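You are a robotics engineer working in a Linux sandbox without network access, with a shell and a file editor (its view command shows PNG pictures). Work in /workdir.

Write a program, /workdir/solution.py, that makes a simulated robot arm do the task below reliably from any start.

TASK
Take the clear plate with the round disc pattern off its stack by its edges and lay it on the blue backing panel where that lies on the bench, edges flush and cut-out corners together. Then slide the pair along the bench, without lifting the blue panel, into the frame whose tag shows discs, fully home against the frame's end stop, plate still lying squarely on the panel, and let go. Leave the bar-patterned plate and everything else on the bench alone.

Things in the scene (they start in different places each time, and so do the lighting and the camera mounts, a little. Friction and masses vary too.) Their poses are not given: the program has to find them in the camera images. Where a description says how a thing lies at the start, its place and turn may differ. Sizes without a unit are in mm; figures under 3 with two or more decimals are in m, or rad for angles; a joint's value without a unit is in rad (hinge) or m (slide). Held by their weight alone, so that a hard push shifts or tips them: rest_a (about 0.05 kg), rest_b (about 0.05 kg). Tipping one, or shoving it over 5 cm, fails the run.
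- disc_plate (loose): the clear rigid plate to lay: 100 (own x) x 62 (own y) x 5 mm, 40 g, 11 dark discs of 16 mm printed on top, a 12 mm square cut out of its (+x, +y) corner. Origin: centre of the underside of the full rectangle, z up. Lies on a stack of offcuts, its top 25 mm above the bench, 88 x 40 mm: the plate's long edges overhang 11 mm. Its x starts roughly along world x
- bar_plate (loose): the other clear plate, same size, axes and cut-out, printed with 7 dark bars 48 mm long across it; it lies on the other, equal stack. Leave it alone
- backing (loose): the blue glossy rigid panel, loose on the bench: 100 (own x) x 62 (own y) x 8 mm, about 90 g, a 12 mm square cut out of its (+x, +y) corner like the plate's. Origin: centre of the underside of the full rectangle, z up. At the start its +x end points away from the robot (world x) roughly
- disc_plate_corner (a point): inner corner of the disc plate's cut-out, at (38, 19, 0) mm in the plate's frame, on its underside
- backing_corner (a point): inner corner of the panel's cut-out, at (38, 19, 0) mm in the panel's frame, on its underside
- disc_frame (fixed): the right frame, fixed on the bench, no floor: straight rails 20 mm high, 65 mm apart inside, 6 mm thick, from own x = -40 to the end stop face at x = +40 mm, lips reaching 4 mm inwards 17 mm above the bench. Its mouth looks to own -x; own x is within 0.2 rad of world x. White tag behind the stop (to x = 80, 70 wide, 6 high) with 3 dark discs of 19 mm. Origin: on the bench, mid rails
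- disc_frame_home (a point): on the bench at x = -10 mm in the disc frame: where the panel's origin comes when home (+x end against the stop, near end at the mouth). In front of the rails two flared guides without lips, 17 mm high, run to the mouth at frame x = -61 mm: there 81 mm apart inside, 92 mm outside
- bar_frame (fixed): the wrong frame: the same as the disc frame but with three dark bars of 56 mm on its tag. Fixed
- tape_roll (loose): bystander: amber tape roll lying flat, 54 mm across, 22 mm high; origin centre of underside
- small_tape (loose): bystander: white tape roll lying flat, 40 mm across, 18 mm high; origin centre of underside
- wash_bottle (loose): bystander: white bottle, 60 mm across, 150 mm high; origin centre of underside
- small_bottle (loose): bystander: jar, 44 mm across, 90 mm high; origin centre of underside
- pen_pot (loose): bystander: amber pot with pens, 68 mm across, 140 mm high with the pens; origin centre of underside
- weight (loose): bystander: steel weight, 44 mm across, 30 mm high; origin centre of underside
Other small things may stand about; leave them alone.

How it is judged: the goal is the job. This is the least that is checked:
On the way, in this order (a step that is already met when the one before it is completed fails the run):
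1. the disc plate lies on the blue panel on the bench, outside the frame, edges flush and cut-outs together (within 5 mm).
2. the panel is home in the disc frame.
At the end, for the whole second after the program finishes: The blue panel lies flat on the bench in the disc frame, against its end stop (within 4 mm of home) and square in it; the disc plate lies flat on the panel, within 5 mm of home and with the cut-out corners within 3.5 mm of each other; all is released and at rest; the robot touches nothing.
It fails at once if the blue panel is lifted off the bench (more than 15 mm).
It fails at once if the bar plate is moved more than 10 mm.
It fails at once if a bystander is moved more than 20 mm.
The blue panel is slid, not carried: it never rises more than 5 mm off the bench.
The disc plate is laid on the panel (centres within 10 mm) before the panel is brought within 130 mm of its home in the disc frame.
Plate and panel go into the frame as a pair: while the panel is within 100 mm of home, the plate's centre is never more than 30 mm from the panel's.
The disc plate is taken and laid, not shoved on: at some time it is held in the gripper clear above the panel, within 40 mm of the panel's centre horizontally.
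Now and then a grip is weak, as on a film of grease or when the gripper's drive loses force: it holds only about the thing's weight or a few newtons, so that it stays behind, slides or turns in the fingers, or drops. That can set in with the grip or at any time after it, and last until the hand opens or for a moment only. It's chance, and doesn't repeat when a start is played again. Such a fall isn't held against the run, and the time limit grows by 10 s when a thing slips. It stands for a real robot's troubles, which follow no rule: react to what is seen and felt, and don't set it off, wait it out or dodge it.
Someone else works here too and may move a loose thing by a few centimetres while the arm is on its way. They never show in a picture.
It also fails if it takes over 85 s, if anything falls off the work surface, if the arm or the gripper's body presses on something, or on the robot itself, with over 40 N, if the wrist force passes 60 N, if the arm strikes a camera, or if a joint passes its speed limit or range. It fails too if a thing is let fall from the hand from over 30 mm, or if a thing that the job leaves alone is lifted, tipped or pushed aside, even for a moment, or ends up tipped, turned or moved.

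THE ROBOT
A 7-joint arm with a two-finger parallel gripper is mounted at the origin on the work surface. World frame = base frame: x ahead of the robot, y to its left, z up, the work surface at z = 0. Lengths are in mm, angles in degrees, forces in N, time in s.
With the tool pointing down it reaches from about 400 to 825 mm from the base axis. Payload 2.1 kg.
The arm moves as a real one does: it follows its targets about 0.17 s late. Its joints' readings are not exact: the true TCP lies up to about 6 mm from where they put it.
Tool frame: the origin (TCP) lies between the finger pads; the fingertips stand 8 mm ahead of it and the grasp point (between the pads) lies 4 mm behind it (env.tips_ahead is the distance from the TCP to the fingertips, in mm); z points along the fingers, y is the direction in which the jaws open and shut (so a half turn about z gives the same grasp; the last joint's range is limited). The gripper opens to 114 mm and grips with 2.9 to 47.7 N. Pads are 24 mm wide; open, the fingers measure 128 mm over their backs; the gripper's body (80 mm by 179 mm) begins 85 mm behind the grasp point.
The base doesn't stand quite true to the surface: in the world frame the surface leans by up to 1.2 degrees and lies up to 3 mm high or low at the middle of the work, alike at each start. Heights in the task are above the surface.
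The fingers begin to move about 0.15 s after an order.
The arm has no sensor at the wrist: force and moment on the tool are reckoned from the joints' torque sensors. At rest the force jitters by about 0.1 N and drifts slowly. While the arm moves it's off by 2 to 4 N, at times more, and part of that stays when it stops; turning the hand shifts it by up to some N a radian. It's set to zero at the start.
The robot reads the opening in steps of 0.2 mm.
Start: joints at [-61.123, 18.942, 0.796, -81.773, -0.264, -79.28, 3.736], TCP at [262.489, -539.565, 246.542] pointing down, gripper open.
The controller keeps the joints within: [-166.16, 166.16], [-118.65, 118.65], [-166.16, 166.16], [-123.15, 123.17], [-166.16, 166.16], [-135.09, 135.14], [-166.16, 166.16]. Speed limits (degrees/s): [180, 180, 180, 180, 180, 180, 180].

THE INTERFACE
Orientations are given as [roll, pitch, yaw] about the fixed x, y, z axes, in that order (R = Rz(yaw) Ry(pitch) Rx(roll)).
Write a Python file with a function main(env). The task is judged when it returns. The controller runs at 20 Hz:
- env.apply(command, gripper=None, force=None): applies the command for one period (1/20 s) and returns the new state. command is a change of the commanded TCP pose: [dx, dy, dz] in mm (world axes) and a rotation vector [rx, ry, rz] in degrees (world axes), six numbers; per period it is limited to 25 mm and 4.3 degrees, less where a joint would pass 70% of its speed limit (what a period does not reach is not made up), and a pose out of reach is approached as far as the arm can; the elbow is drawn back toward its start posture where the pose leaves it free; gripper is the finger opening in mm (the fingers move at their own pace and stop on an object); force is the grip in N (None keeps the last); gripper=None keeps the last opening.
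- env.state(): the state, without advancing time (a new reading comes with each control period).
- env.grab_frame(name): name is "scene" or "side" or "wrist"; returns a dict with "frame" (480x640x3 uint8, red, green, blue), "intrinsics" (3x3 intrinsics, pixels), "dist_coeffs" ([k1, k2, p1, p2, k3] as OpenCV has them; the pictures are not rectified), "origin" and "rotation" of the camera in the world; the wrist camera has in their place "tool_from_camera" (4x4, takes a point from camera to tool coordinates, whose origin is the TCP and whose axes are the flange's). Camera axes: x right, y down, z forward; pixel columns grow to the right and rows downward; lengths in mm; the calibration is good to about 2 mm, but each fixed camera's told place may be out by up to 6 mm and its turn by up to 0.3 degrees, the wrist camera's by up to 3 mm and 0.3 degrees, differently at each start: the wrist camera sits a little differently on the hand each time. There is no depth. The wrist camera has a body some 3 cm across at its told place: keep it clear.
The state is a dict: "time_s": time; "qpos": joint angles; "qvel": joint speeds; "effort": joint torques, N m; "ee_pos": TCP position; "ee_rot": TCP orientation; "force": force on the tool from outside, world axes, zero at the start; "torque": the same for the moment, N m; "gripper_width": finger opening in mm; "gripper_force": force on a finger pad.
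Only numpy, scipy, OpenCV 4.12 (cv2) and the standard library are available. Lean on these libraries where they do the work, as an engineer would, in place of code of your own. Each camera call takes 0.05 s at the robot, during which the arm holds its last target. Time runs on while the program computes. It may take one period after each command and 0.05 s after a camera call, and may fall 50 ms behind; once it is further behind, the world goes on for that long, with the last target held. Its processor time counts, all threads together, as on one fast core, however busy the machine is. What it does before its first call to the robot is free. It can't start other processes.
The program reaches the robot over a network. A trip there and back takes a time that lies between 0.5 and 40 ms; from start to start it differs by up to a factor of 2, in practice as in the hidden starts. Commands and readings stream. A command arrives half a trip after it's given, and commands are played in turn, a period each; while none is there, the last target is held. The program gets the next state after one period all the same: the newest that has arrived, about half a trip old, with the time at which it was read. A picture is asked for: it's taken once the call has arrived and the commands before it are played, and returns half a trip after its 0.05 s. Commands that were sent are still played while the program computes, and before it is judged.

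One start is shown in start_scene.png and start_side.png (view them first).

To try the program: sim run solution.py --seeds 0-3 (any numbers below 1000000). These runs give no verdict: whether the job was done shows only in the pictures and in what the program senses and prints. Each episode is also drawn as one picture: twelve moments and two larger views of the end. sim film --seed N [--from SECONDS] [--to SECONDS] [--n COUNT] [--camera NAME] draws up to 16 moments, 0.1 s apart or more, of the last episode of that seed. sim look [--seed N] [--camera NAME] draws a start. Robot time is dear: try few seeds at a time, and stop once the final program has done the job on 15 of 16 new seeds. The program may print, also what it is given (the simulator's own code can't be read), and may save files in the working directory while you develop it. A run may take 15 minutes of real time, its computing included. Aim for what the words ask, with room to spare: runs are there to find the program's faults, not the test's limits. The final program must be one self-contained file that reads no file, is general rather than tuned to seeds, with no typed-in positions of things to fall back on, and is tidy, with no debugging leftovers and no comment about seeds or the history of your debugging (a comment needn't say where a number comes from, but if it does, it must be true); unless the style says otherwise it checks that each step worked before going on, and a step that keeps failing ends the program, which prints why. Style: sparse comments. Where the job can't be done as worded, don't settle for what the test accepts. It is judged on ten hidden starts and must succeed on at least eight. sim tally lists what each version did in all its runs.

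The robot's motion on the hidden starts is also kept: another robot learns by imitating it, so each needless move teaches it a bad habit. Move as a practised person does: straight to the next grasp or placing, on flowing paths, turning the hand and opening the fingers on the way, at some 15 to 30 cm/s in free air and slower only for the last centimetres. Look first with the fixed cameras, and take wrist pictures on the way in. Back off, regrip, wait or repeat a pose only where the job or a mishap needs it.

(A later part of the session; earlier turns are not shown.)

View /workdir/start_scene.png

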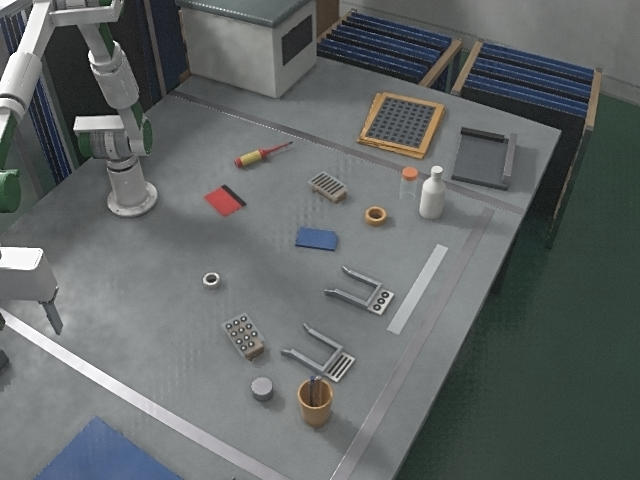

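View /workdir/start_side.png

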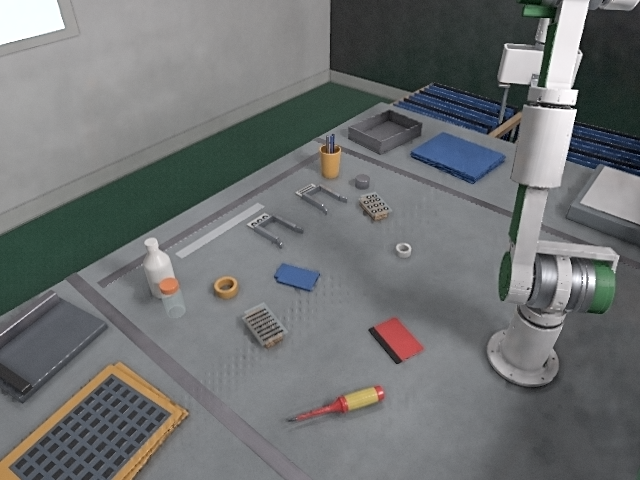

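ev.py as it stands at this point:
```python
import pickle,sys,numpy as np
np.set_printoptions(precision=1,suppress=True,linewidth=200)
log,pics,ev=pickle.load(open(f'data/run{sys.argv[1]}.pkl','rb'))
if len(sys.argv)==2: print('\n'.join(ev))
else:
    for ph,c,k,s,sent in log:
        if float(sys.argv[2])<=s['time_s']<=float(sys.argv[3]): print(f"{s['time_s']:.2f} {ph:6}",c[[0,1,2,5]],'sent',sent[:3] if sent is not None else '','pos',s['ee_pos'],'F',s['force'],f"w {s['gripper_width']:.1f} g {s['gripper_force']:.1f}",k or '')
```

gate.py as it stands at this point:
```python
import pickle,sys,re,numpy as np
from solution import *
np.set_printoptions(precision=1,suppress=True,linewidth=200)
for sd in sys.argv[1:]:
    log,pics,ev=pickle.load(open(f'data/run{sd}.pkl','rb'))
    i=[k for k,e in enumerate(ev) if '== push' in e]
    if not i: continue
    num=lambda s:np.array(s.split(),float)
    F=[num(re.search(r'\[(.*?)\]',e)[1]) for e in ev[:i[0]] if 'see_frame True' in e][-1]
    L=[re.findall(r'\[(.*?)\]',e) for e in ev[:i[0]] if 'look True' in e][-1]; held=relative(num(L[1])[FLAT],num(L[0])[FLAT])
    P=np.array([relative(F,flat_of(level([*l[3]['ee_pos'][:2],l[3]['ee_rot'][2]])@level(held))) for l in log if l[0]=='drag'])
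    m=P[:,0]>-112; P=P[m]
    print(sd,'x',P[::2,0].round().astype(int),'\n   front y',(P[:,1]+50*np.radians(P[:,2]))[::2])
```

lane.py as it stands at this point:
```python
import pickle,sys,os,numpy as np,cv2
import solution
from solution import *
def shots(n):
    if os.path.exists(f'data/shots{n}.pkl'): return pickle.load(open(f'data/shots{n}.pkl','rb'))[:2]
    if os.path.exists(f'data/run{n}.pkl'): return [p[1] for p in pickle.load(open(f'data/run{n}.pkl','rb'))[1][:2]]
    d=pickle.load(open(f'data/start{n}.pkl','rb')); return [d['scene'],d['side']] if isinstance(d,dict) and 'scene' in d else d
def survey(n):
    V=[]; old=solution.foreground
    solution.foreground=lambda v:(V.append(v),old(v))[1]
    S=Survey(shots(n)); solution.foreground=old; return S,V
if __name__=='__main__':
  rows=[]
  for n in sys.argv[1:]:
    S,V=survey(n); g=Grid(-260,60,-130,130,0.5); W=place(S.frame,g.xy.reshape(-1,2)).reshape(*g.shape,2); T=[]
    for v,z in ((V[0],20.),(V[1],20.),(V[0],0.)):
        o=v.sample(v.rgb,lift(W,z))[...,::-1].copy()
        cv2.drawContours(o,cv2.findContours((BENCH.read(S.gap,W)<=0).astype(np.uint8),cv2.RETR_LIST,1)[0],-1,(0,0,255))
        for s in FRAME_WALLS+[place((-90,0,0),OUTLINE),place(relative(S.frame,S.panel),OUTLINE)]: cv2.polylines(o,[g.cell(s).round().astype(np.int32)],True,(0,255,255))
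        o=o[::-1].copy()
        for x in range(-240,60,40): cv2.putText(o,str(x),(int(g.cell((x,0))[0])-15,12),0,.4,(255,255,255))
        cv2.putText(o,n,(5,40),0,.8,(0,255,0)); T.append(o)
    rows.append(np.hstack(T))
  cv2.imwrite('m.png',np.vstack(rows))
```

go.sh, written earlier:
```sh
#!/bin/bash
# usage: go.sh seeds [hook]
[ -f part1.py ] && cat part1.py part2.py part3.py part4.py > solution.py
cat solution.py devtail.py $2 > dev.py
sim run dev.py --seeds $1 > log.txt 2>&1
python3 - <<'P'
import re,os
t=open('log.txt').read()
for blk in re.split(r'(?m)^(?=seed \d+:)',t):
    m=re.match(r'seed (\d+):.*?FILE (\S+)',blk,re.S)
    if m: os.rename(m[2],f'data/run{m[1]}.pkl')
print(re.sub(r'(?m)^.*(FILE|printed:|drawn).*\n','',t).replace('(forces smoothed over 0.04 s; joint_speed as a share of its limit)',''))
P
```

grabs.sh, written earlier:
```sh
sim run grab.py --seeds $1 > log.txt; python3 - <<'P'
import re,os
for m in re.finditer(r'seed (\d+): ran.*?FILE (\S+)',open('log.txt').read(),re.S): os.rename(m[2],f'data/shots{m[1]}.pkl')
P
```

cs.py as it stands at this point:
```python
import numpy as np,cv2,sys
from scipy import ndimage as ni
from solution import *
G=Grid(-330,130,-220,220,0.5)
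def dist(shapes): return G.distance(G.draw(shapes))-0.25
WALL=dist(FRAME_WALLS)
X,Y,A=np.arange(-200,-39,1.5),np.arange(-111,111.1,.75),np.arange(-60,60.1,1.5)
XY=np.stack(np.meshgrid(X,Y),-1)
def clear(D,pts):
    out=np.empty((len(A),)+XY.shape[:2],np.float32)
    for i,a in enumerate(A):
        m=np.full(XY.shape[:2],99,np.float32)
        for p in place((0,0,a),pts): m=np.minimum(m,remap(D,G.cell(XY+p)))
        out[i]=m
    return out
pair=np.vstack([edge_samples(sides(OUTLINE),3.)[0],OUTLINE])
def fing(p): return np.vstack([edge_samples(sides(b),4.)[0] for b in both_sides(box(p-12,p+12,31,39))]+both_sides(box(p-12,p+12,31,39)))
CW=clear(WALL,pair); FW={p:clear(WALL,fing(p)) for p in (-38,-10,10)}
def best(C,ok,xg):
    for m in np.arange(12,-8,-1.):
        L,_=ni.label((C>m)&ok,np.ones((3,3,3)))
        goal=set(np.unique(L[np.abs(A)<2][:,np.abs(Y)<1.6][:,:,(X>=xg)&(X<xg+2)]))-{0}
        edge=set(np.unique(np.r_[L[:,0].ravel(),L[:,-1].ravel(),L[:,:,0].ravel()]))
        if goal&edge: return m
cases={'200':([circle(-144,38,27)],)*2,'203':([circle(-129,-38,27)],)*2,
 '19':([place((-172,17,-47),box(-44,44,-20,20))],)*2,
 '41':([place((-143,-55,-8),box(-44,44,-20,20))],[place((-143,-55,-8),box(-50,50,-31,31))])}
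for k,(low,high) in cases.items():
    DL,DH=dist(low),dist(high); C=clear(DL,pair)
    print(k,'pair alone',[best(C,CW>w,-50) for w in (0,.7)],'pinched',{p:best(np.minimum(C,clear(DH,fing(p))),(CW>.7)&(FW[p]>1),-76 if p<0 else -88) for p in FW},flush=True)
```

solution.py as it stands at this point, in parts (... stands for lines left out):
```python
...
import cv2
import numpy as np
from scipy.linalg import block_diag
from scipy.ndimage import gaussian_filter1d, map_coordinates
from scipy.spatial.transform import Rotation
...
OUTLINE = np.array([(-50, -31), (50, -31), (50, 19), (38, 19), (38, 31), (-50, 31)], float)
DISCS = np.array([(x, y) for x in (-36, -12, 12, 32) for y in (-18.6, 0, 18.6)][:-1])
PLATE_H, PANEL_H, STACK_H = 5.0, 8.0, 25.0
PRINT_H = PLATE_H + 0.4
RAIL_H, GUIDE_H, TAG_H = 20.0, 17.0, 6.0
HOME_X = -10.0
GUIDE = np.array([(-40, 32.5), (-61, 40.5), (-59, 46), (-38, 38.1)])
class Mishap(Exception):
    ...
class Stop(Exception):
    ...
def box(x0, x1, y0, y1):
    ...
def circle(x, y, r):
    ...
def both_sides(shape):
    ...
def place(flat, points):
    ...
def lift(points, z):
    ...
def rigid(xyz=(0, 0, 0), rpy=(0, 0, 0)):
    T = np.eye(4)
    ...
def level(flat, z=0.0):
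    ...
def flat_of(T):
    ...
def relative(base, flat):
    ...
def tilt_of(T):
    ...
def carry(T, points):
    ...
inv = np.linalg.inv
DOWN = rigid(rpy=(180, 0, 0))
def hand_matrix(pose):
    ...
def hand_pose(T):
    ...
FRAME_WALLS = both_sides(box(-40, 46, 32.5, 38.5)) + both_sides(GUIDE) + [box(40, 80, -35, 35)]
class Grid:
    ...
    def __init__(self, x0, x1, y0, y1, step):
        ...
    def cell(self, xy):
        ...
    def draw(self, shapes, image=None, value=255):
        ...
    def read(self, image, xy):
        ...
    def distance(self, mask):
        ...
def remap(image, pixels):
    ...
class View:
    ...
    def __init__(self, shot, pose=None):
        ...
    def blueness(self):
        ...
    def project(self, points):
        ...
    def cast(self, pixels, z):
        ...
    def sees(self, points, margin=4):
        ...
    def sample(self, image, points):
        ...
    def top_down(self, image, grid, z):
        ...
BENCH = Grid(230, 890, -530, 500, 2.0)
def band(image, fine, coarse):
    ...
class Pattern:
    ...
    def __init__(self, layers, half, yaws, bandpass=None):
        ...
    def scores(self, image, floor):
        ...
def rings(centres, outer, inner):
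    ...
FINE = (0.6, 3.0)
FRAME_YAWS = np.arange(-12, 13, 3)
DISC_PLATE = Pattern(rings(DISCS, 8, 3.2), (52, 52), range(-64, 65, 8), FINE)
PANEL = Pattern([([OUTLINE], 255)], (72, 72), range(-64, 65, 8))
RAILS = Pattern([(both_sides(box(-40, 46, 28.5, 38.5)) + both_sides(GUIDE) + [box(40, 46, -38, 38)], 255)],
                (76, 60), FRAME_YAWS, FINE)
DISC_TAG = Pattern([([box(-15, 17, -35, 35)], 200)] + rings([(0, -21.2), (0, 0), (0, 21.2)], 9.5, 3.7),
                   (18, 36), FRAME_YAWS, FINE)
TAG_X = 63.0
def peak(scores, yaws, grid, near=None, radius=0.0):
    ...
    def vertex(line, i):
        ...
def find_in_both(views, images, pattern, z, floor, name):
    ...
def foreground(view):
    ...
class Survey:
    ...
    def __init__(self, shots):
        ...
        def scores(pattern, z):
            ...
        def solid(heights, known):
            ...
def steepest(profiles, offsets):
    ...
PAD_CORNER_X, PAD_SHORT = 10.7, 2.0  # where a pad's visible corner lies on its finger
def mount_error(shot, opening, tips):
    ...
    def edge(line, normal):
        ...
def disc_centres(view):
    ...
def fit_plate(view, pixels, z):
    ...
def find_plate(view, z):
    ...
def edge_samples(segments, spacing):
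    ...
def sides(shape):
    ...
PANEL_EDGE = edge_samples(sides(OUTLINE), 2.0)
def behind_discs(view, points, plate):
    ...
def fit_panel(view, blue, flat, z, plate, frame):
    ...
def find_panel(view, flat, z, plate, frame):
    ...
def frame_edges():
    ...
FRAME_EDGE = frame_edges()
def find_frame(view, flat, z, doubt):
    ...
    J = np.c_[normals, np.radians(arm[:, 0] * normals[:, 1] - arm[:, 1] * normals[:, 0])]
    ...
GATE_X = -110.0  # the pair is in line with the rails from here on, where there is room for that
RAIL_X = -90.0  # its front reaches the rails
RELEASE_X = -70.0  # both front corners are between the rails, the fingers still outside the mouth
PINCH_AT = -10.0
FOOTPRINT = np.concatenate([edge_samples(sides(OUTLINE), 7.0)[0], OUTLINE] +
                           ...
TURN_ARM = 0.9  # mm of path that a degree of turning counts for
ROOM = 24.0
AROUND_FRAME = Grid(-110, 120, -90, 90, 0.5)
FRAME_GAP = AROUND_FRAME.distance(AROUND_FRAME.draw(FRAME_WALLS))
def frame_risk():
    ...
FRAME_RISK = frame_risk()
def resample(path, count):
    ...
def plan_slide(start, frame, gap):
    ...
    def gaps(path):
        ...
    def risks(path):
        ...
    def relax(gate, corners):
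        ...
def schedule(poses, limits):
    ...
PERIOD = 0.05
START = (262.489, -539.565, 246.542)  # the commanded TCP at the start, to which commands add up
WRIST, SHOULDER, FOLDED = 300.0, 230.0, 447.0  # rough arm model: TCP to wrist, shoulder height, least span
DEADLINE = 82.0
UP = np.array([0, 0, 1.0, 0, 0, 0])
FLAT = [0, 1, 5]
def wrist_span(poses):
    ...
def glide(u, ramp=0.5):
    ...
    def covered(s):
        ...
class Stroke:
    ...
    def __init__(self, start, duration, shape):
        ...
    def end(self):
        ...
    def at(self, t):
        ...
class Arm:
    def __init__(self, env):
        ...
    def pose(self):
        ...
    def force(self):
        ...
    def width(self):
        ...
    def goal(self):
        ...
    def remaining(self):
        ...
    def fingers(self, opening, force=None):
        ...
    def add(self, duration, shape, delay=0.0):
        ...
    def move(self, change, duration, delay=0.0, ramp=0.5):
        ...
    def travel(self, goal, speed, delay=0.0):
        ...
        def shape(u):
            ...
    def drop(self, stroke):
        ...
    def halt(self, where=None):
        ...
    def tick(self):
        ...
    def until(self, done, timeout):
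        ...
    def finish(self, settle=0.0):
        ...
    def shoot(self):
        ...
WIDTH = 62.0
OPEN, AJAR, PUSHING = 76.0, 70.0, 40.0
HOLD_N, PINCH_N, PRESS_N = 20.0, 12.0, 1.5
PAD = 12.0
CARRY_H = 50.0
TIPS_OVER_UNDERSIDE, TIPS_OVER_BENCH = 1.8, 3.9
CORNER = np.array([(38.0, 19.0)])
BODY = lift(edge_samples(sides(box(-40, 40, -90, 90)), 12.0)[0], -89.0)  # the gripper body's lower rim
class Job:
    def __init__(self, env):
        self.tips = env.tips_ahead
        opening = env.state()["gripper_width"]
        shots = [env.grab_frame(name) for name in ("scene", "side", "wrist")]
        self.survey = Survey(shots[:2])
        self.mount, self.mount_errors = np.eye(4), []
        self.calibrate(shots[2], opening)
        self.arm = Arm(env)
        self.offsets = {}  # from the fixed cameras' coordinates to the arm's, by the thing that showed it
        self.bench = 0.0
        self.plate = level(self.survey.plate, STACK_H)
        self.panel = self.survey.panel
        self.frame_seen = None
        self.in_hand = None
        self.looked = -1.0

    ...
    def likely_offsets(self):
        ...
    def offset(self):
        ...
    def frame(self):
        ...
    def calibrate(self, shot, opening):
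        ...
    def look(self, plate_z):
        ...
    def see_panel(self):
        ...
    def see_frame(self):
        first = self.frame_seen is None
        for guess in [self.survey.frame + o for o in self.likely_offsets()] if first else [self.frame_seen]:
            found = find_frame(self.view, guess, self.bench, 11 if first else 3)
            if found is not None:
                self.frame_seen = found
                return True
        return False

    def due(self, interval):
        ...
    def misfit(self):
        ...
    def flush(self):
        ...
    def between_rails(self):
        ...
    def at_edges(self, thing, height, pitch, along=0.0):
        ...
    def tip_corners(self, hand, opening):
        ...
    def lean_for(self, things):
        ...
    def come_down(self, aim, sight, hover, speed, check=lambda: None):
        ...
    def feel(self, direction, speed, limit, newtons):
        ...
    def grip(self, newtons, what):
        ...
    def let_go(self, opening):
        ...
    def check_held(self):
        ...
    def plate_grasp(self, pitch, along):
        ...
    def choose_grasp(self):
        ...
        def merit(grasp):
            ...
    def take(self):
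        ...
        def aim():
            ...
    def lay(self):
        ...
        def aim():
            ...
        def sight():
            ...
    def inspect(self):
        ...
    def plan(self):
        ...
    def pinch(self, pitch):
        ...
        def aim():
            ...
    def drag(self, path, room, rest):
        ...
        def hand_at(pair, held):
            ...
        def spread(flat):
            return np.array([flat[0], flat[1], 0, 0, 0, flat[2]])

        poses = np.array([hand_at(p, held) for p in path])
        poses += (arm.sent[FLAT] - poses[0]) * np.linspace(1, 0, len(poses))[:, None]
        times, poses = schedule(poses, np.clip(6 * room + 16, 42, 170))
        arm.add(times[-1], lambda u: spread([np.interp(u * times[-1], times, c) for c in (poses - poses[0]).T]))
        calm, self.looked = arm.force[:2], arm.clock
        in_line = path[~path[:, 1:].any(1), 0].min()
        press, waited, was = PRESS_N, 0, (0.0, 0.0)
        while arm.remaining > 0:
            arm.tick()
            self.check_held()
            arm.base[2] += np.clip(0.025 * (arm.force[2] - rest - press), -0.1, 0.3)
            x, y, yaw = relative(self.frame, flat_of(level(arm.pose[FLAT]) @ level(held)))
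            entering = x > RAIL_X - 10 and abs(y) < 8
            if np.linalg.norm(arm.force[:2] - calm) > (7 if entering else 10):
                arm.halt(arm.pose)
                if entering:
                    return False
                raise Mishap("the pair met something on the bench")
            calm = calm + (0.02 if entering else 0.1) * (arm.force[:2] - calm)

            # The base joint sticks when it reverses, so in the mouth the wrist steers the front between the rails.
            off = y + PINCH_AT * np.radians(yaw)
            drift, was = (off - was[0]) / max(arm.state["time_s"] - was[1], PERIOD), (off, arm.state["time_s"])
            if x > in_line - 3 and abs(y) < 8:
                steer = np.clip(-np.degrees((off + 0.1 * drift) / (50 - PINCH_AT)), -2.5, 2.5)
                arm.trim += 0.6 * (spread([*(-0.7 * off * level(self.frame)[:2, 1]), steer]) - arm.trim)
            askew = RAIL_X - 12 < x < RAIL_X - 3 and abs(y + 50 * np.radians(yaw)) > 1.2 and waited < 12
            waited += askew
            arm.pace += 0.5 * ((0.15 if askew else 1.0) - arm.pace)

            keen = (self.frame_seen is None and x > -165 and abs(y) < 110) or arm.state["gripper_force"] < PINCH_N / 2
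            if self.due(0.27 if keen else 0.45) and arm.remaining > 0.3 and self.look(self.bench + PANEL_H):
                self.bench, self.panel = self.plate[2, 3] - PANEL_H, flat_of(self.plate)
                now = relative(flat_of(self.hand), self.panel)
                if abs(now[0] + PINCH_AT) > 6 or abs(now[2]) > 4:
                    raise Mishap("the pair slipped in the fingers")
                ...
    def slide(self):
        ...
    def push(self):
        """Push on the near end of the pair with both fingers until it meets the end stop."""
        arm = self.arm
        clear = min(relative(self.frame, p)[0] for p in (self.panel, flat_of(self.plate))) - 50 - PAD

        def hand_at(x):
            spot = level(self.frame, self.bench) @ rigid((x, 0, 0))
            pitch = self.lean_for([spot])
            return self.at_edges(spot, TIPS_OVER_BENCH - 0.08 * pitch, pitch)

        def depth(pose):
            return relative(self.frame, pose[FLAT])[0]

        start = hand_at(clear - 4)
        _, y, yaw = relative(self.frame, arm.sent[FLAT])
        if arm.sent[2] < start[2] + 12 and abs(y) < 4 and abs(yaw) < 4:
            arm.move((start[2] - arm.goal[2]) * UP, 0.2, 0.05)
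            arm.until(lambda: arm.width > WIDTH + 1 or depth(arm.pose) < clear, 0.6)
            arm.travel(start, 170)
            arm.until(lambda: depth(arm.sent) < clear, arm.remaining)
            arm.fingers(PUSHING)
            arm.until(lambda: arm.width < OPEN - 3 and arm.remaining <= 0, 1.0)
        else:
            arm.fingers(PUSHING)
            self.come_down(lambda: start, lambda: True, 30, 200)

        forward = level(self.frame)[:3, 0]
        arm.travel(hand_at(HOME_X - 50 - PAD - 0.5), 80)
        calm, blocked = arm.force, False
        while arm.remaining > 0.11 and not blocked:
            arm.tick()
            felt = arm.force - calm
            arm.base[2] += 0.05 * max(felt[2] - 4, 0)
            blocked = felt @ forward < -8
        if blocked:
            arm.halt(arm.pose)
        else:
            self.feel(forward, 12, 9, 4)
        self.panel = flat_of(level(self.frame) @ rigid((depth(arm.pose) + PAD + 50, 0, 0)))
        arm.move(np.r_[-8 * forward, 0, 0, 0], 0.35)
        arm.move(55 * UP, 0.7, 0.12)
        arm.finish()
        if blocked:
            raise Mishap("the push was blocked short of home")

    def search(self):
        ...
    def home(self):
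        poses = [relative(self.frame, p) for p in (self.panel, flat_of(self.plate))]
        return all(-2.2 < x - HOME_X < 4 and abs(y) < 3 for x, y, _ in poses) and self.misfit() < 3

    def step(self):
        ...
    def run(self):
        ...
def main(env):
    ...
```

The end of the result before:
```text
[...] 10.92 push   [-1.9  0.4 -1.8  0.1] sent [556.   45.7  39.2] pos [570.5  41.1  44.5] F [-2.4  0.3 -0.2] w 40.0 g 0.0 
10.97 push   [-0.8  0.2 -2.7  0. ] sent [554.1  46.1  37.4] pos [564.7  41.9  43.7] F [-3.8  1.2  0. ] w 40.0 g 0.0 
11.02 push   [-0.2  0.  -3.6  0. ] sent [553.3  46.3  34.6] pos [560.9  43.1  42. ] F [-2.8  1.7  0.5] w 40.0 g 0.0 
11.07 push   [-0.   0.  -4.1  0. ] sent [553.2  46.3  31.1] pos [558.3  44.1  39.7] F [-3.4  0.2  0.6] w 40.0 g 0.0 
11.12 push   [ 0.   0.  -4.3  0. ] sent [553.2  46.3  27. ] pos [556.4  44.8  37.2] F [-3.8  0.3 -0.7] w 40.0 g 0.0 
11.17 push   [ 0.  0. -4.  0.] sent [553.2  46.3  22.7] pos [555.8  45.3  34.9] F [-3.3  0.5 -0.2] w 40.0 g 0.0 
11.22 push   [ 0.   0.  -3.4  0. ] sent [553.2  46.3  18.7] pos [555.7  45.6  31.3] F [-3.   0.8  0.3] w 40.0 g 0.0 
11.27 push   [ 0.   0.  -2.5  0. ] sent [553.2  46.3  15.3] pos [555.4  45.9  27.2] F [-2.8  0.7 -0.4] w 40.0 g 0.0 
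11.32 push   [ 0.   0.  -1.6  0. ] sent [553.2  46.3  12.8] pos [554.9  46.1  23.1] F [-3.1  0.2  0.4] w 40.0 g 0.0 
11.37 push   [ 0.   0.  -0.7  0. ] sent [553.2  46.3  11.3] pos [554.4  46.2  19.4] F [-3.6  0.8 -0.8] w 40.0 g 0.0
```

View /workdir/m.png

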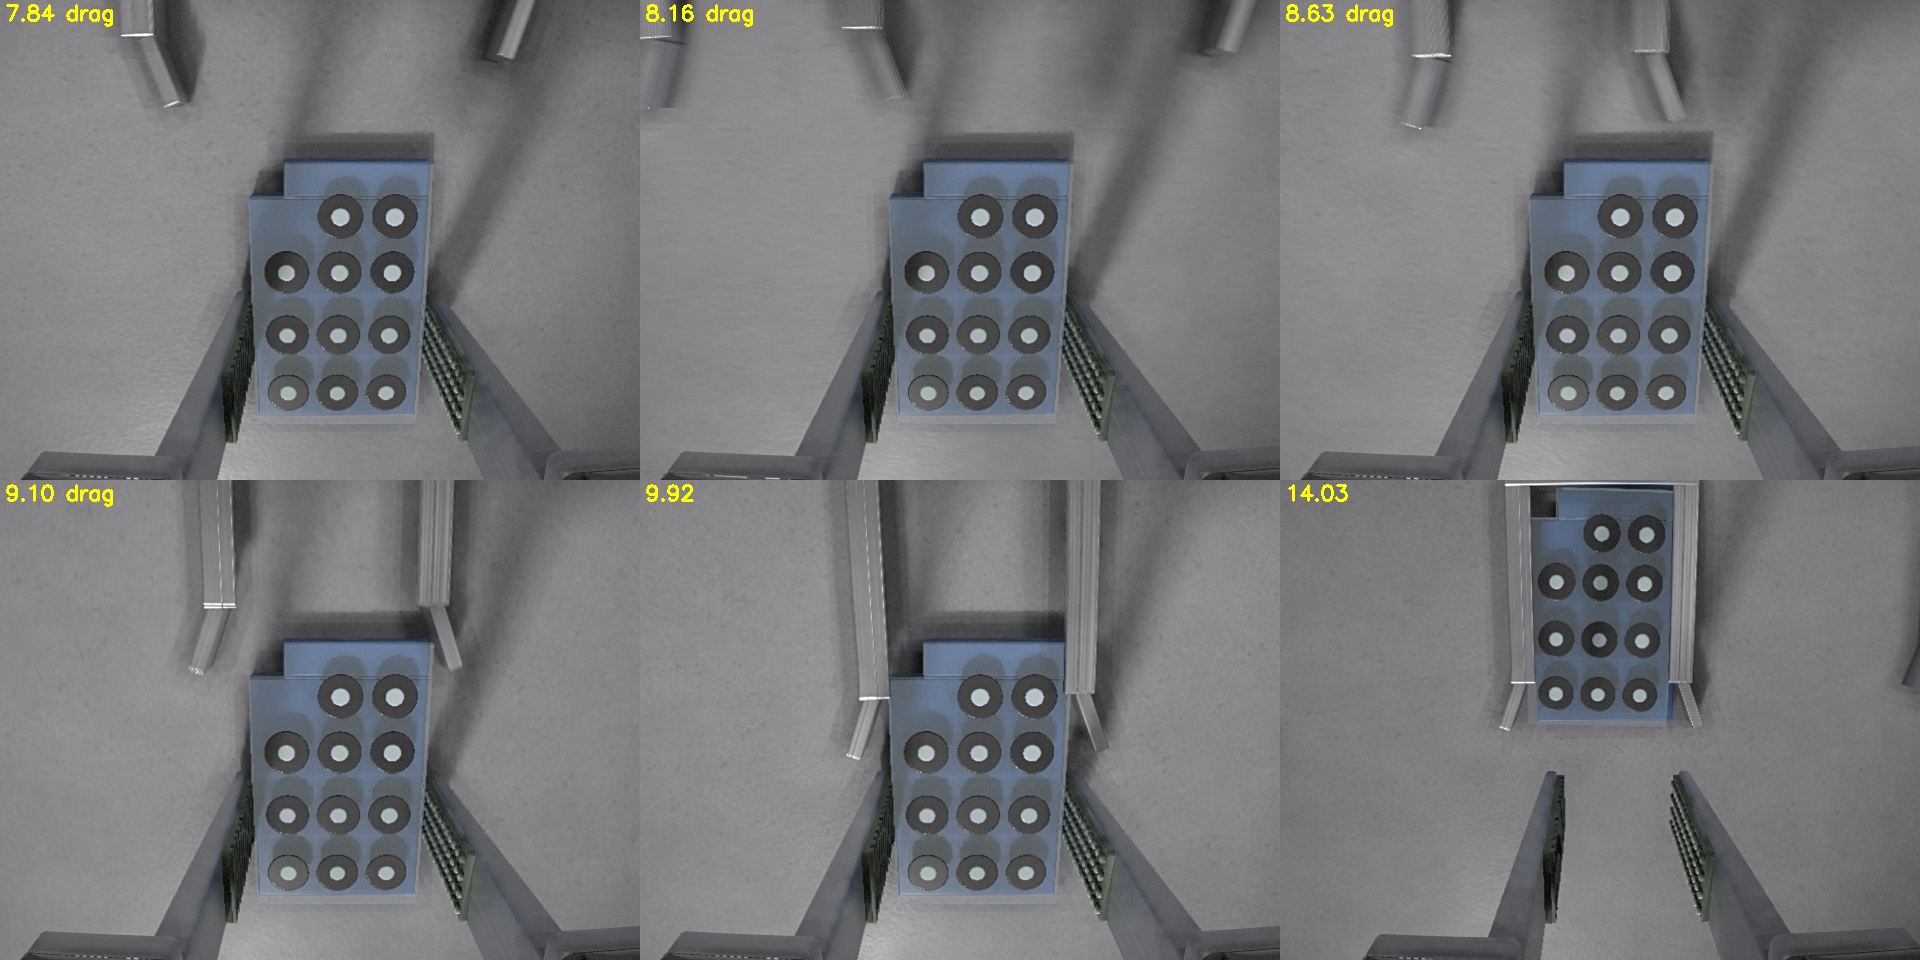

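```bash
cd /workdir && cp solution.py old/sol_v24.py && cat > df.py <<'E'
import pickle,glob,re,time,numpy as np
from solution import *
np.set_printoptions(precision=1,suppress=True,linewidth=200)
rng=np.random.default_rng(0)
def nums(s): return np.array(s.split(),float)
T=[]
for f in sorted(glob.glob('data/run*.pkl')):
    log,pics,ev=pickle.load(open(f,'rb'))
    fr=[re.search(r'see_frame True \[(.*?)\]',e) for e in ev]; fr=[nums(m[1]) for m in fr if m]
    if not fr: continue
    F=fr[-1]+((0,5,0) if '212' in f else 0); out=[]
    for p in pics:
        if p[0]=='wrist' and p[4] in ('drag','') and p[5] is not None:
            v=View(p[1],p[5]); P=find_plate(v,11); R=[]
            for k in range(8):
                t=time.process_time(); R.append(find_frame(v,F+rng.uniform(-1,1,3)*(6,6,1.5),P[2,3]-8,11)); T.append(time.process_time()-t)
            E=np.array([place(relative(F,r),[(-40,0)])[0]+(40,0) for r in R if r is not None]).reshape(-1,2)
            x,y,_=relative(F,flat_of(P))
            if len(E) or (x>-115 and abs(y)<10): out.append(f"({x:.0f},{y:.0f}):{len(E)}"+(f"/{np.abs(E).max():.1f}" if len(E) else ''))
    print(f[8:-4],*out)
print(np.max(T),np.percentile(T,75))
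E
python3 df.py
```

```text
0 (-84,1):8/0.9 (-9,-1):8/0.6
1 (-80,-0):8/2.2 (-9,0):8/0.6
10 (-132,31):6/0.9 (-111,-3):8/0.8 (-88,-1):8/1.1 (-74,-1):8/16.1 (-10,1):8/1.0
102 (-128,35):3/1.4 (-107,3):8/1.2 (-9,-1):8/1.4
104 (-119,-0):8/0.8 (-93,-2):8/0.6 (-72,-1):8/0.3 (-10,1):8/1.2
11 (-130,33):4/1.6 (-102,-1):8/1.1 (-73,-1):8/1.4 (-9,-1):8/0.9
112 (-112,-3):8/0.8 (-87,0):8/1.3 (-71,-0):8/1.1 (-9,-1):8/1.8
12 (-115,-2):8/1.4 (-71,-1):8/1.8 (-10,-1):8/2.0
120 (-134,17):3/2.2 (-110,1):8/0.9 (-72,1):8/1.0 (-10,2):8/1.8
121 (-123,49):7/2.1 (-118,3):8/1.4 (-95,-2):8/2.0 (-71,-1):8/1.0 (-9,-1):8/0.9
13 (-122,-2):8/1.1 (-88,1):8/2.2 (-73,-1):8/0.8 (-10,-1):8/0.5
14 (-133,-20):4/1.2 (-104,0):8/0.6 (-72,-2):8/2.6 (-10,-1):8/1.1
15 (-131,11):6/2.1 (-96,-5):8/3.4 (-72,0):8/1.2 (-9,0):8/1.7
18 (-130,40):4/1.6 (-118,1):8/1.0 (-92,-2):8/0.9 (-72,-0):8/0.6 (-10,0):8/2.6
2 (-81,-2):8/1.4 (-10,-1):8/0.3
212 (-132,-68):3/5.1 (-124,-23):7/2.0 (-103,-4):8/1.6 (-74,0):8/15.8 (-11,1):8/0.8 (-11,2):8/0.9 (-11,2):8/0.8 (-11,2):8/0.9 (-11,2):8/0.9 (-11,2):8/0.9 (-10,2):8/0.8 (-11,2):8/4.1 (-10,2):8/0.7 (-11,2):8/3.1
25 (-121,-3):8/1.6 (-90,-3):8/1.6 (-73,1):8/2.8 (-10,1):8/3.2
28 (-131,-0):2/0.7 (-105,-0):8/0.9 (-72,1):8/1.2 (-9,-1):8/1.4
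3 (-80,1):8/0.4 (-10,-0):8/1.0
35 (-128,21):8/1.1 (-105,-1):8/2.1 (-72,0):8/0.9 (-9,1):8/1.2
4 (-124,33):7/1.7 (-109,-2):8/1.6 (-86,-0):8/0.8 (-71,1):8/1.7 (-10,1):8/1.0
5 (-127,-66):5/0.8 (-127,-17):8/1.8 (-103,-1):8/2.2 (-72,-1):8/1.6 (-10,-1):8/2.7
7 (-131,-17):4/1.5 (-99,1):8/1.7 (-71,-1):8/1.4 (-9,-1):8/0.8
8 (-136,17):3/2.0 (-134,12):4/2.3 (-124,3):8/1.5 (-103,1):8/1.0 (-78,1):8/1.0 (-9,0):8/1.6
9 (-113,-0):8/1.1 (-71,0):8/2.4 (-10,1):8/1.6
0.05420009700000006 0.015000493499999212
```

```bash
cd /workdir && python3 - <<'E'
s=open('solution.py').read()
def rep(a,b):
    global s
    assert s.count(a)==1,a
    s=s.replace(a,b)
rep("        self.frame_seen = None\n","        self.frame_seen, self.frame_sure = None, False\n")
rep('''        first = self.frame_seen is None
        for guess in [self.survey.frame + o for o in self.likely_offsets()] if first else [self.frame_seen]:
            found = find_frame(self.view, guess, self.bench, 11 if first else 3)
            if found is not None:
                self.frame_seen = found
                return True
''','''        """Refine the frame's pose. A sighting from the side, made in passing, may be some millimetres out."""
        first = self.frame_seen is None
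        for guess in [self.survey.frame + o for o in self.likely_offsets()] if first else [self.frame_seen]:
            found = find_frame(self.view, guess, self.bench, 11 if first else 4 if self.frame_sure else 8)
            if found is not None:
                self.frame_seen = found
                self.frame_sure = not first and abs(relative(found, flat_of(self.hand))[1]) < 12
                return True
''')
rep("keen = (self.frame_seen is None and x > -165 and abs(y) < 110) or","keen = (self.frame_seen is None and x > -165 and abs(y) < 110) or")
rep('''        _, y, yaw = relative(self.frame, arm.sent[FLAT])
        if arm.sent[2] < start[2] + 12 and abs(y) < 4 and abs(yaw) < 4:
''','''        if arm.sent[2] < start[2] + 12:
''')
rep('''        return all(-2.2 < x - HOME_X < 4 and abs(y) < 3 for x, y, _ in poses) and self.misfit() < 3
''','''        corners = np.linalg.norm(place(self.panel, CORNER) - place(flat_of(self.plate), CORNER))
        return all(-2.2 < x - HOME_X < 4 and abs(y) < 4 for x, y, _ in poses) and corners < 3 and self.misfit() < 4
''')
open('solution.py','w').write(s)
E
sed -n '/    def step(self)/,$p' solution.py
sed -e 's/rng.uniform(-1,1,3)\*(6,6,1.5),P\[2,3\]-8,11/rng.uniform(-1,1,3)*(3,6,1.5),P[2,3]-8,8/' df.py > df2.py; python3 df2.py | grep -E '/([4-9]|[0-9][0-9])\.|:[0-7]( |$)|^0\.'; echo; sed -e 's/rng.uniform(-1,1,3)\*(6,6,1.5),P\[2,3\]-8,11/rng.uniform(-1,1,3)*(2.5,2.5,1.5),P[2,3]-8,4/' df.py > df2.py; python3 df2.py | grep -E '/([4-9]|[0-9][0-9])\.|:[0-7]( |$)|^0\.'
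```

```text
    def step(self):
        """Do the next thing that the state of the work calls for."""
        if self.between_rails():
            if self.misfit() > 28:
                raise Stop("the panel is in the frame without the plate on it")
            self.push()
        elif self.flush():
            self.slide()
            self.let_go(OPEN)
        else:
            self.take()
            self.lay()
            self.let_go(AJAR)
        if not self.inspect():
            raise Mishap("plate and panel were not both to be seen")

    def run(self):
        mishaps = 0
        for _ in range(12):
            try:
                self.step()
            except Mishap as mishap:
                mishaps += 1
                print(f"{self.arm.state['time_s']:.1f} s: {mishap}")
                if mishaps > 6:
                    raise Stop(f"it keeps going wrong: {mishap}")
                self.search()
            if self.home():
                return
        raise Stop("the pair does not come to lie flush and home")


def main(env):
    try:
        Job(env).run()
        print("done: the pair is home in the disc frame")
    except Stop as stop:
        print(f"stopped: {stop}")
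102 (-128,35):5/5.3 (-107,3):8/1.3 (-9,-1):8/1.2
212 (-132,-68):5/5.3 (-124,-23):6/2.1 (-103,-4):8/2.0 (-74,0):8/0.6 (-11,1):8/0.7 (-11,2):8/0.8 (-11,2):8/0.9 (-11,2):8/0.9 (-11,2):8/0.9 (-11,2):8/3.4 (-10,2):8/3.3 (-11,2):8/3.7 (-10,2):8/0.8 (-11,2):8/3.1
0.020488155000000674 0.009821836499999681

212 (-132,-68):1/4.8 (-124,-23):5/2.0 (-103,-4):8/0.8 (-74,0):8/2.7 (-11,1):8/0.6 (-11,2):8/2.8 (-11,2):8/0.9 (-11,2):8/0.9 (-11,2):8/0.9 (-11,2):8/0.9 (-10,2):8/0.6 (-11,2):8/0.7 (-10,2):8/0.7 (-11,2):8/3.2
0.011528707000000082 0.005664424499999654
```

```bash
cd /workdir && python3 - <<'E'
s=open('solution.py').read()
def rep(a,b):
    global s
    assert s.count(a)==1,a
    s=s.replace(a,b)
rep('''        if self.between_rails():
            if self.misfit() > 28:''','''        pushing = self.between_rails()
        if pushing:
            if self.misfit() > 28:''')
rep('''            raise Mishap("plate and panel were not both to be seen")
''','''            raise Mishap("plate and panel were not both to be seen")
        if pushing and not self.home():
            raise Mishap("the pair is not flush and home after the push")
''')
rep('''        mishaps = 0
        for _ in range(12):''','''        mishaps = []
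        for _ in range(14):''')
rep("                mishaps += 1\n","                mishaps.append(str(mishap))\n")
rep("                if mishaps > 6:","                if mishaps.count(str(mishap)) > 3:")
open('solution.py','w').write(s)
E
awk 'length>120' solution.py; ./go.sh 212; python3 ev.py 212 | cut -c1-150 | sed -n '/== drag/,$p' | head -40; python3 gate.py 212
```

```text
seed 212: ran (14.98 s, 0.47 s of it while the program computed)
  peaks : {'wrist_N': 8.52, 'joint_speed': 0.17}
    done: the pair is home in the disc frame
    END t=13.5 panel [-8.8  1.2  0. ] plate [-10.1   1.6   0.2] offs [array([-0.5, -9.7, -0. ]), array([-0. , -8.5, -0. ])] mount [2.2 1.8 0.4]
    tall room 156.0 push ['sp (0, 0) ']
1 run

7.33 == drag
7.70   look True [550.  -45.5   6.    0.    0.7  -7.9] hand [540.5 -44.5   9.6  -0.    0.   -7.7]
7.70   see_panel True [550.5 -45.6  -7.6] z -1.9 misfit 0.6 inframe [-125.6  -98.8    0.7]
7.70   see_frame False 
8.02   look True [552.1 -17.4   5.9  -0.1   0.5  -8.8] hand [542.5 -16.3   9.5  -0.    0.1  -8.6]
8.02   see_panel True [552.4 -17.5  -8.4] z -2.1 misfit 0.6 inframe [-127.7  -70.7   -0.2]
8.02   see_frame True [692.8  26.6  -8. ] prior [688.9  34.2  -8.3]
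8.49   look True [566.3  26.8   5.9  -0.1   0.6  -8.8] hand [556.8  28.    9.5  -0.    0.   -8.6]
8.49   see_panel True [566.7  26.7  -8.4] z -2.0 misfit 0.6 inframe [-124.8  -17.5   -0.4]
8.49   see_frame False 
8.96   look True [590.4  42.1   6.1  -0.1   0.5  -8.7] hand [580.8  43.3   9.7   0.    0.   -8.5]
8.96   see_panel True [590.7  42.1  -8.3] z -1.9 misfit 0.5 inframe [-103.2    1.1   -0.3]
8.96   see_frame True [689.6  31.8  -8.5] prior [688.9  34.2  -8.3]
9.78   look True [617.3  44.2   6.4  -0.1   0.5 -10.6] hand [607.8  45.7   9.9   0.1  -0.  -10.4]
9.78   see_panel True [617.7  44.2 -10.2] z -1.6 misfit 0.5 inframe [-72.9   1.6  -1.7]
9.78   see_frame True [692.3  31.7  -7.9] prior [688.9  34.2  -8.3]
9.78 == push
12.18 == feel
13.54   look True [682.1  35.    7.1   0.1   0.2  -8.2] hand [614.5  42.8  60.5   0.   -0.2  -8.1]
13.54   see_panel True [683.3  34.3  -8.4] z 0.7 misfit 1.6 inframe [-9.2  1.4 -0.4]
13.54   see_frame True [691.9  31.8  -8.4] prior [688.9  34.2  -8.3]
212 x [-109 -103  -97  -93  -91  -89  -85  -82  -78] 
   front y [-5.5 -4.5 -4.1 -2.3 -0.2  1.3  1.9  1.2  0.5]
```

```bash
cd /workdir && python3 - <<'E'
s=open('solution.py').read()
def rep(a,b):
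    global s
    assert s.count(a)==1,a
    s=s.replace(a,b)
rep('''                self.frame_seen = found
                self.frame_sure = not first and abs(relative(found, flat_of(self.hand))[1]) < 12
''','''                aside = abs(relative(found, flat_of(self.hand))[1])
                self.frame_seen = found if aside < 30 else (found + guess) / 2
                self.frame_sure = aside < 12
''')
rep("keen = (self.frame_seen is None and x > -165","keen = (not self.frame_sure and x > -165")
open('solution.py','w').write(s)
E
awk 'length>120' solution.py; sim run solution.py --seeds 300-303 | sed 's/(forces smoothed.*limit)//' | grep -v drawn; sim run solution.py --seeds 304-307 | sed 's/(forces smoothed.*limit)//' | grep -v drawn
```

```text
seed 300: ran (15.34 s, 0.36 s of it while the program computed)
  peaks : {'wrist_N': 7.78, 'joint_speed': 0.2}; upsets: ['backing was moved 15 mm at 2.0 s']
  printed:
    done: the pair is home in the disc frame
seed 301: ran (14.85 s, 0.26 s of it while the program computed)
  peaks : {'wrist_N': 8.23, 'joint_speed': 0.44}; upsets: ['backing was moved 23 mm at 2.1 s']
  printed:
    done: the pair is home in the disc frame
seed 302: ran (17.83 s, 0.34 s of it while the program computed)
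  peaks : {'wrist_N': 8.1, 'joint_speed': 0.23}; upsets: ['backing was moved 35 mm at 4.8 s']
  printed:
    done: the pair is home in the disc frame
seed 303: ran (16.33 s, 0.3 s of it while the program computed)
  peaks : {'wrist_N': 8.01, 'joint_speed': 0.19}
  printed:
    done: the pair is home in the disc frame
4 run
seed 304: ran (16.66 s, 0.72 s of it while the program computed)
  peaks : {'wrist_N': 9.03, 'joint_speed': 0.21}
  printed:
    done: the pair is home in the disc frame
seed 305: ran (8.03 s, 0.71 s of it while the program computed)
  peaks : {'wrist_N': 7.99, 'joint_speed': 0.53}; upsets: ['backing was moved 32 mm at 2.3 s']
  printed:
    stopped: there is no free way to slide the pair into the frame
seed 306: ran (15.62 s, 0.63 s of it while the program computed)
  peaks : {'wrist_N': 7.72, 'joint_speed': 0.34}; upsets: ['backing was moved 31 mm at 2.4 s']
  printed:
    7.1 s: the plate did not come to rest on the panel
    done: the pair is home in the disc frame
seed 307: ran (16.41 s, 0.57 s of it while the program computed)
  peaks : {'wrist_N': 8.09, 'joint_speed': 0.23}
  printed:
    done: the pair is home in the disc frame
4 run
```

```bash
cd /workdir && sim tally | tail -2; cp pics/film_*_305.png a.png; sim film --seed 306 --from 4.5 --to 9 --n 12 --camera wrist; cp pics/part_*_306.png b.png; sh grabs.sh 305; python3 lane.py 305
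```

View /workdir/m.png

View /workdir/a.png

View /workdir/b.png

```text
version 27, dev.py: 1 runs, on seeds 212; peak wrist force 8 N, highest fall 0 mm, largest shift of a thing to be left alone 0 mm
version 28, solution.py as it stands: 8 runs, on seeds 300-307; peak wrist force 9 N, highest fall 0 mm, largest shift of a thing to be left alone 0 mm
picture: /workdir/pics/part_2_306.png
```

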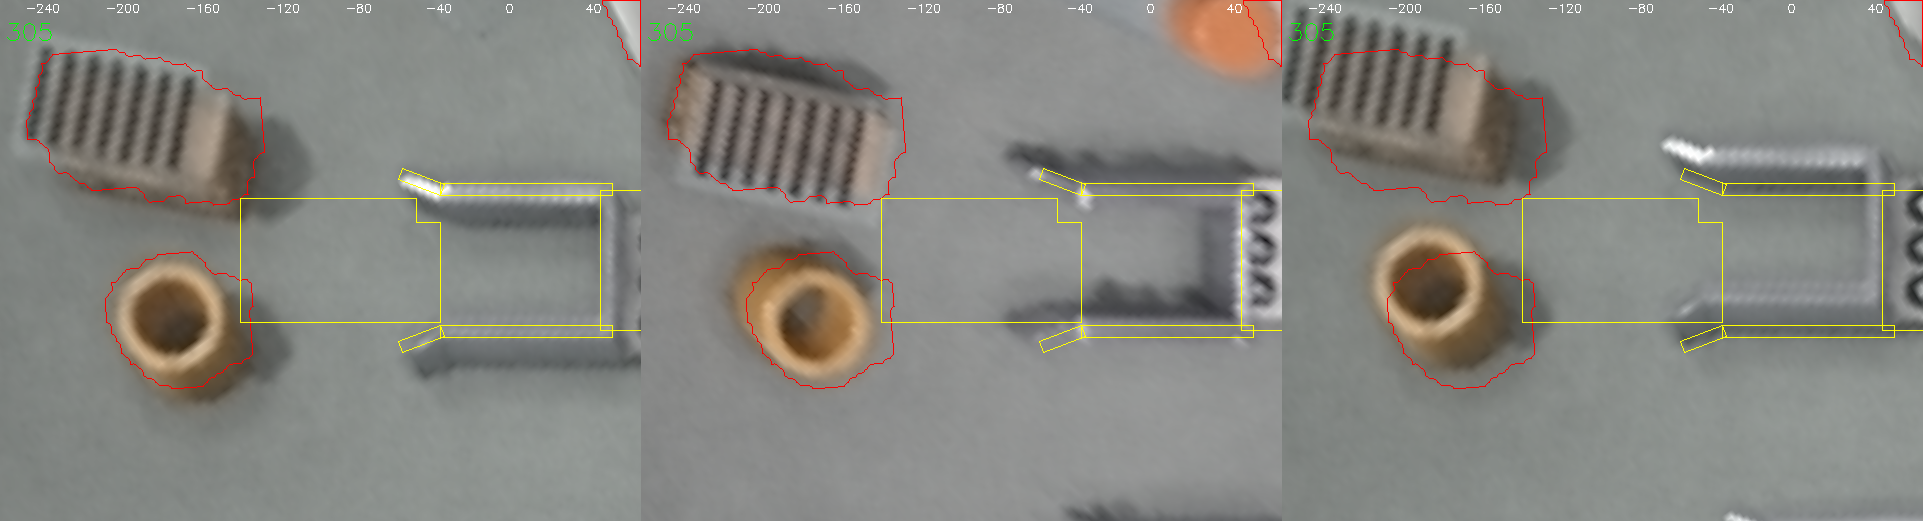

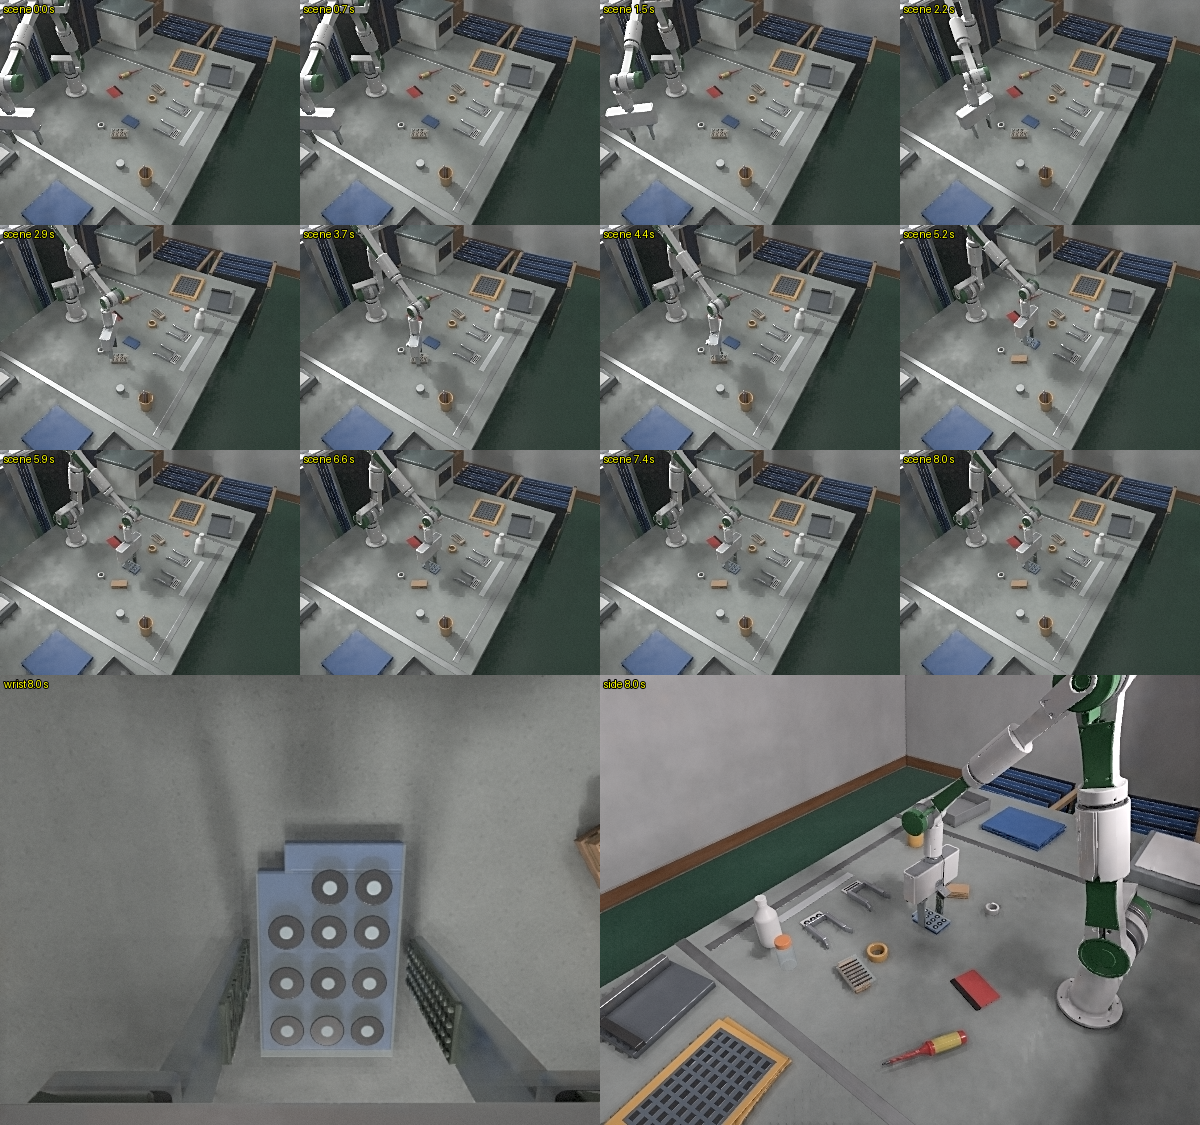

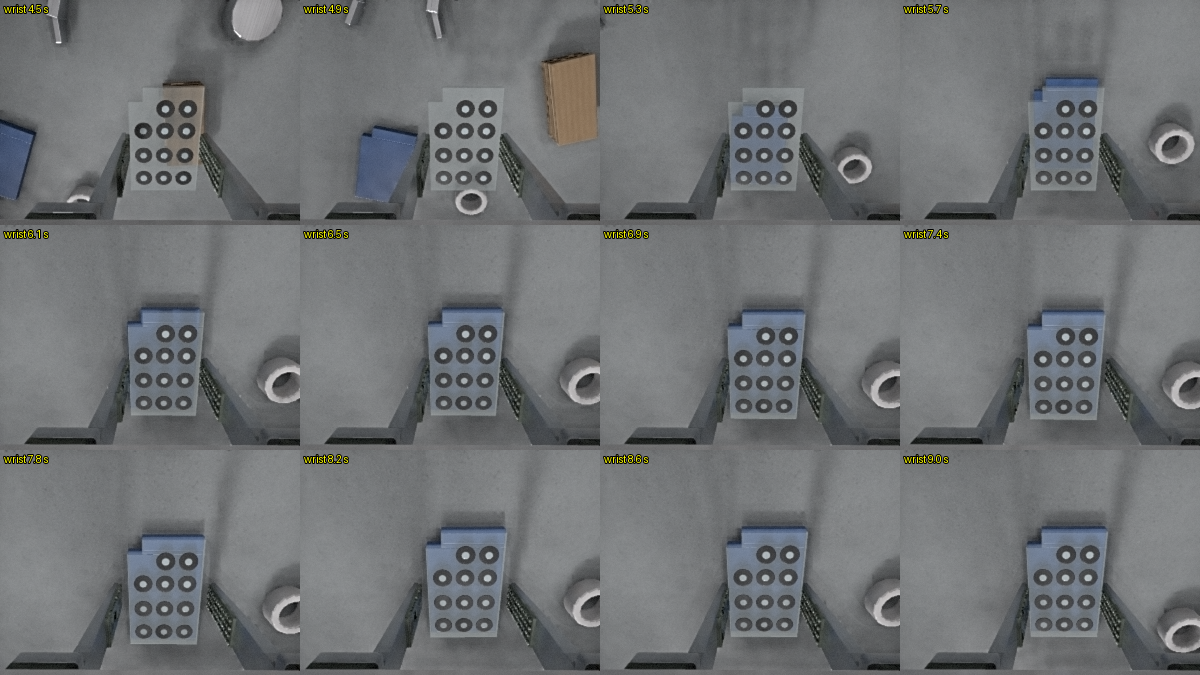

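```bash
cd /workdir && python3 - <<'E'
s=open('cs.py').read()
s=s.replace("np.arange(-60,60.1,1.5)","np.arange(-90,90.1,1.5)").replace("for p in (-38,-10,10)","for p in (-38,-24,-10,5,20)")
s=s[:s.index("cases=")]+'''cases={'305':([circle(-173,-27,27),place((-192,70,-11),box(-44,44,-20,20))],[circle(-173,-27,27),place((-192,70,-11),box(-50,50,-31,31))]),
'6':([circle(-155,22,20)],)*2,
'208':([place((-140,-24,1),box(-44,44,-20,20))],[place((-140,-24,1),box(-50,50,-31,31))])}
'''+s[s.index("for k,(low"):]
open('cs2.py','w').write(s)
E
python3 cs2.py
```

```text
305 pair alone [np.float64(12.0), np.float64(10.0)] pinched {-38: np.float64(5.0), -24: np.float64(8.0), -10: np.float64(4.0), 5: np.float64(4.0), 20: None}
6 pair alone [np.float64(11.0), np.float64(8.0)] pinched {-38: np.float64(4.0), -24: np.float64(8.0), -10: np.float64(7.0), 5: np.float64(-3.0), 20: None}
208 pair alone [None, None] pinched {-38: None, -24: None, -10: None, 5: None, 20: None}
```

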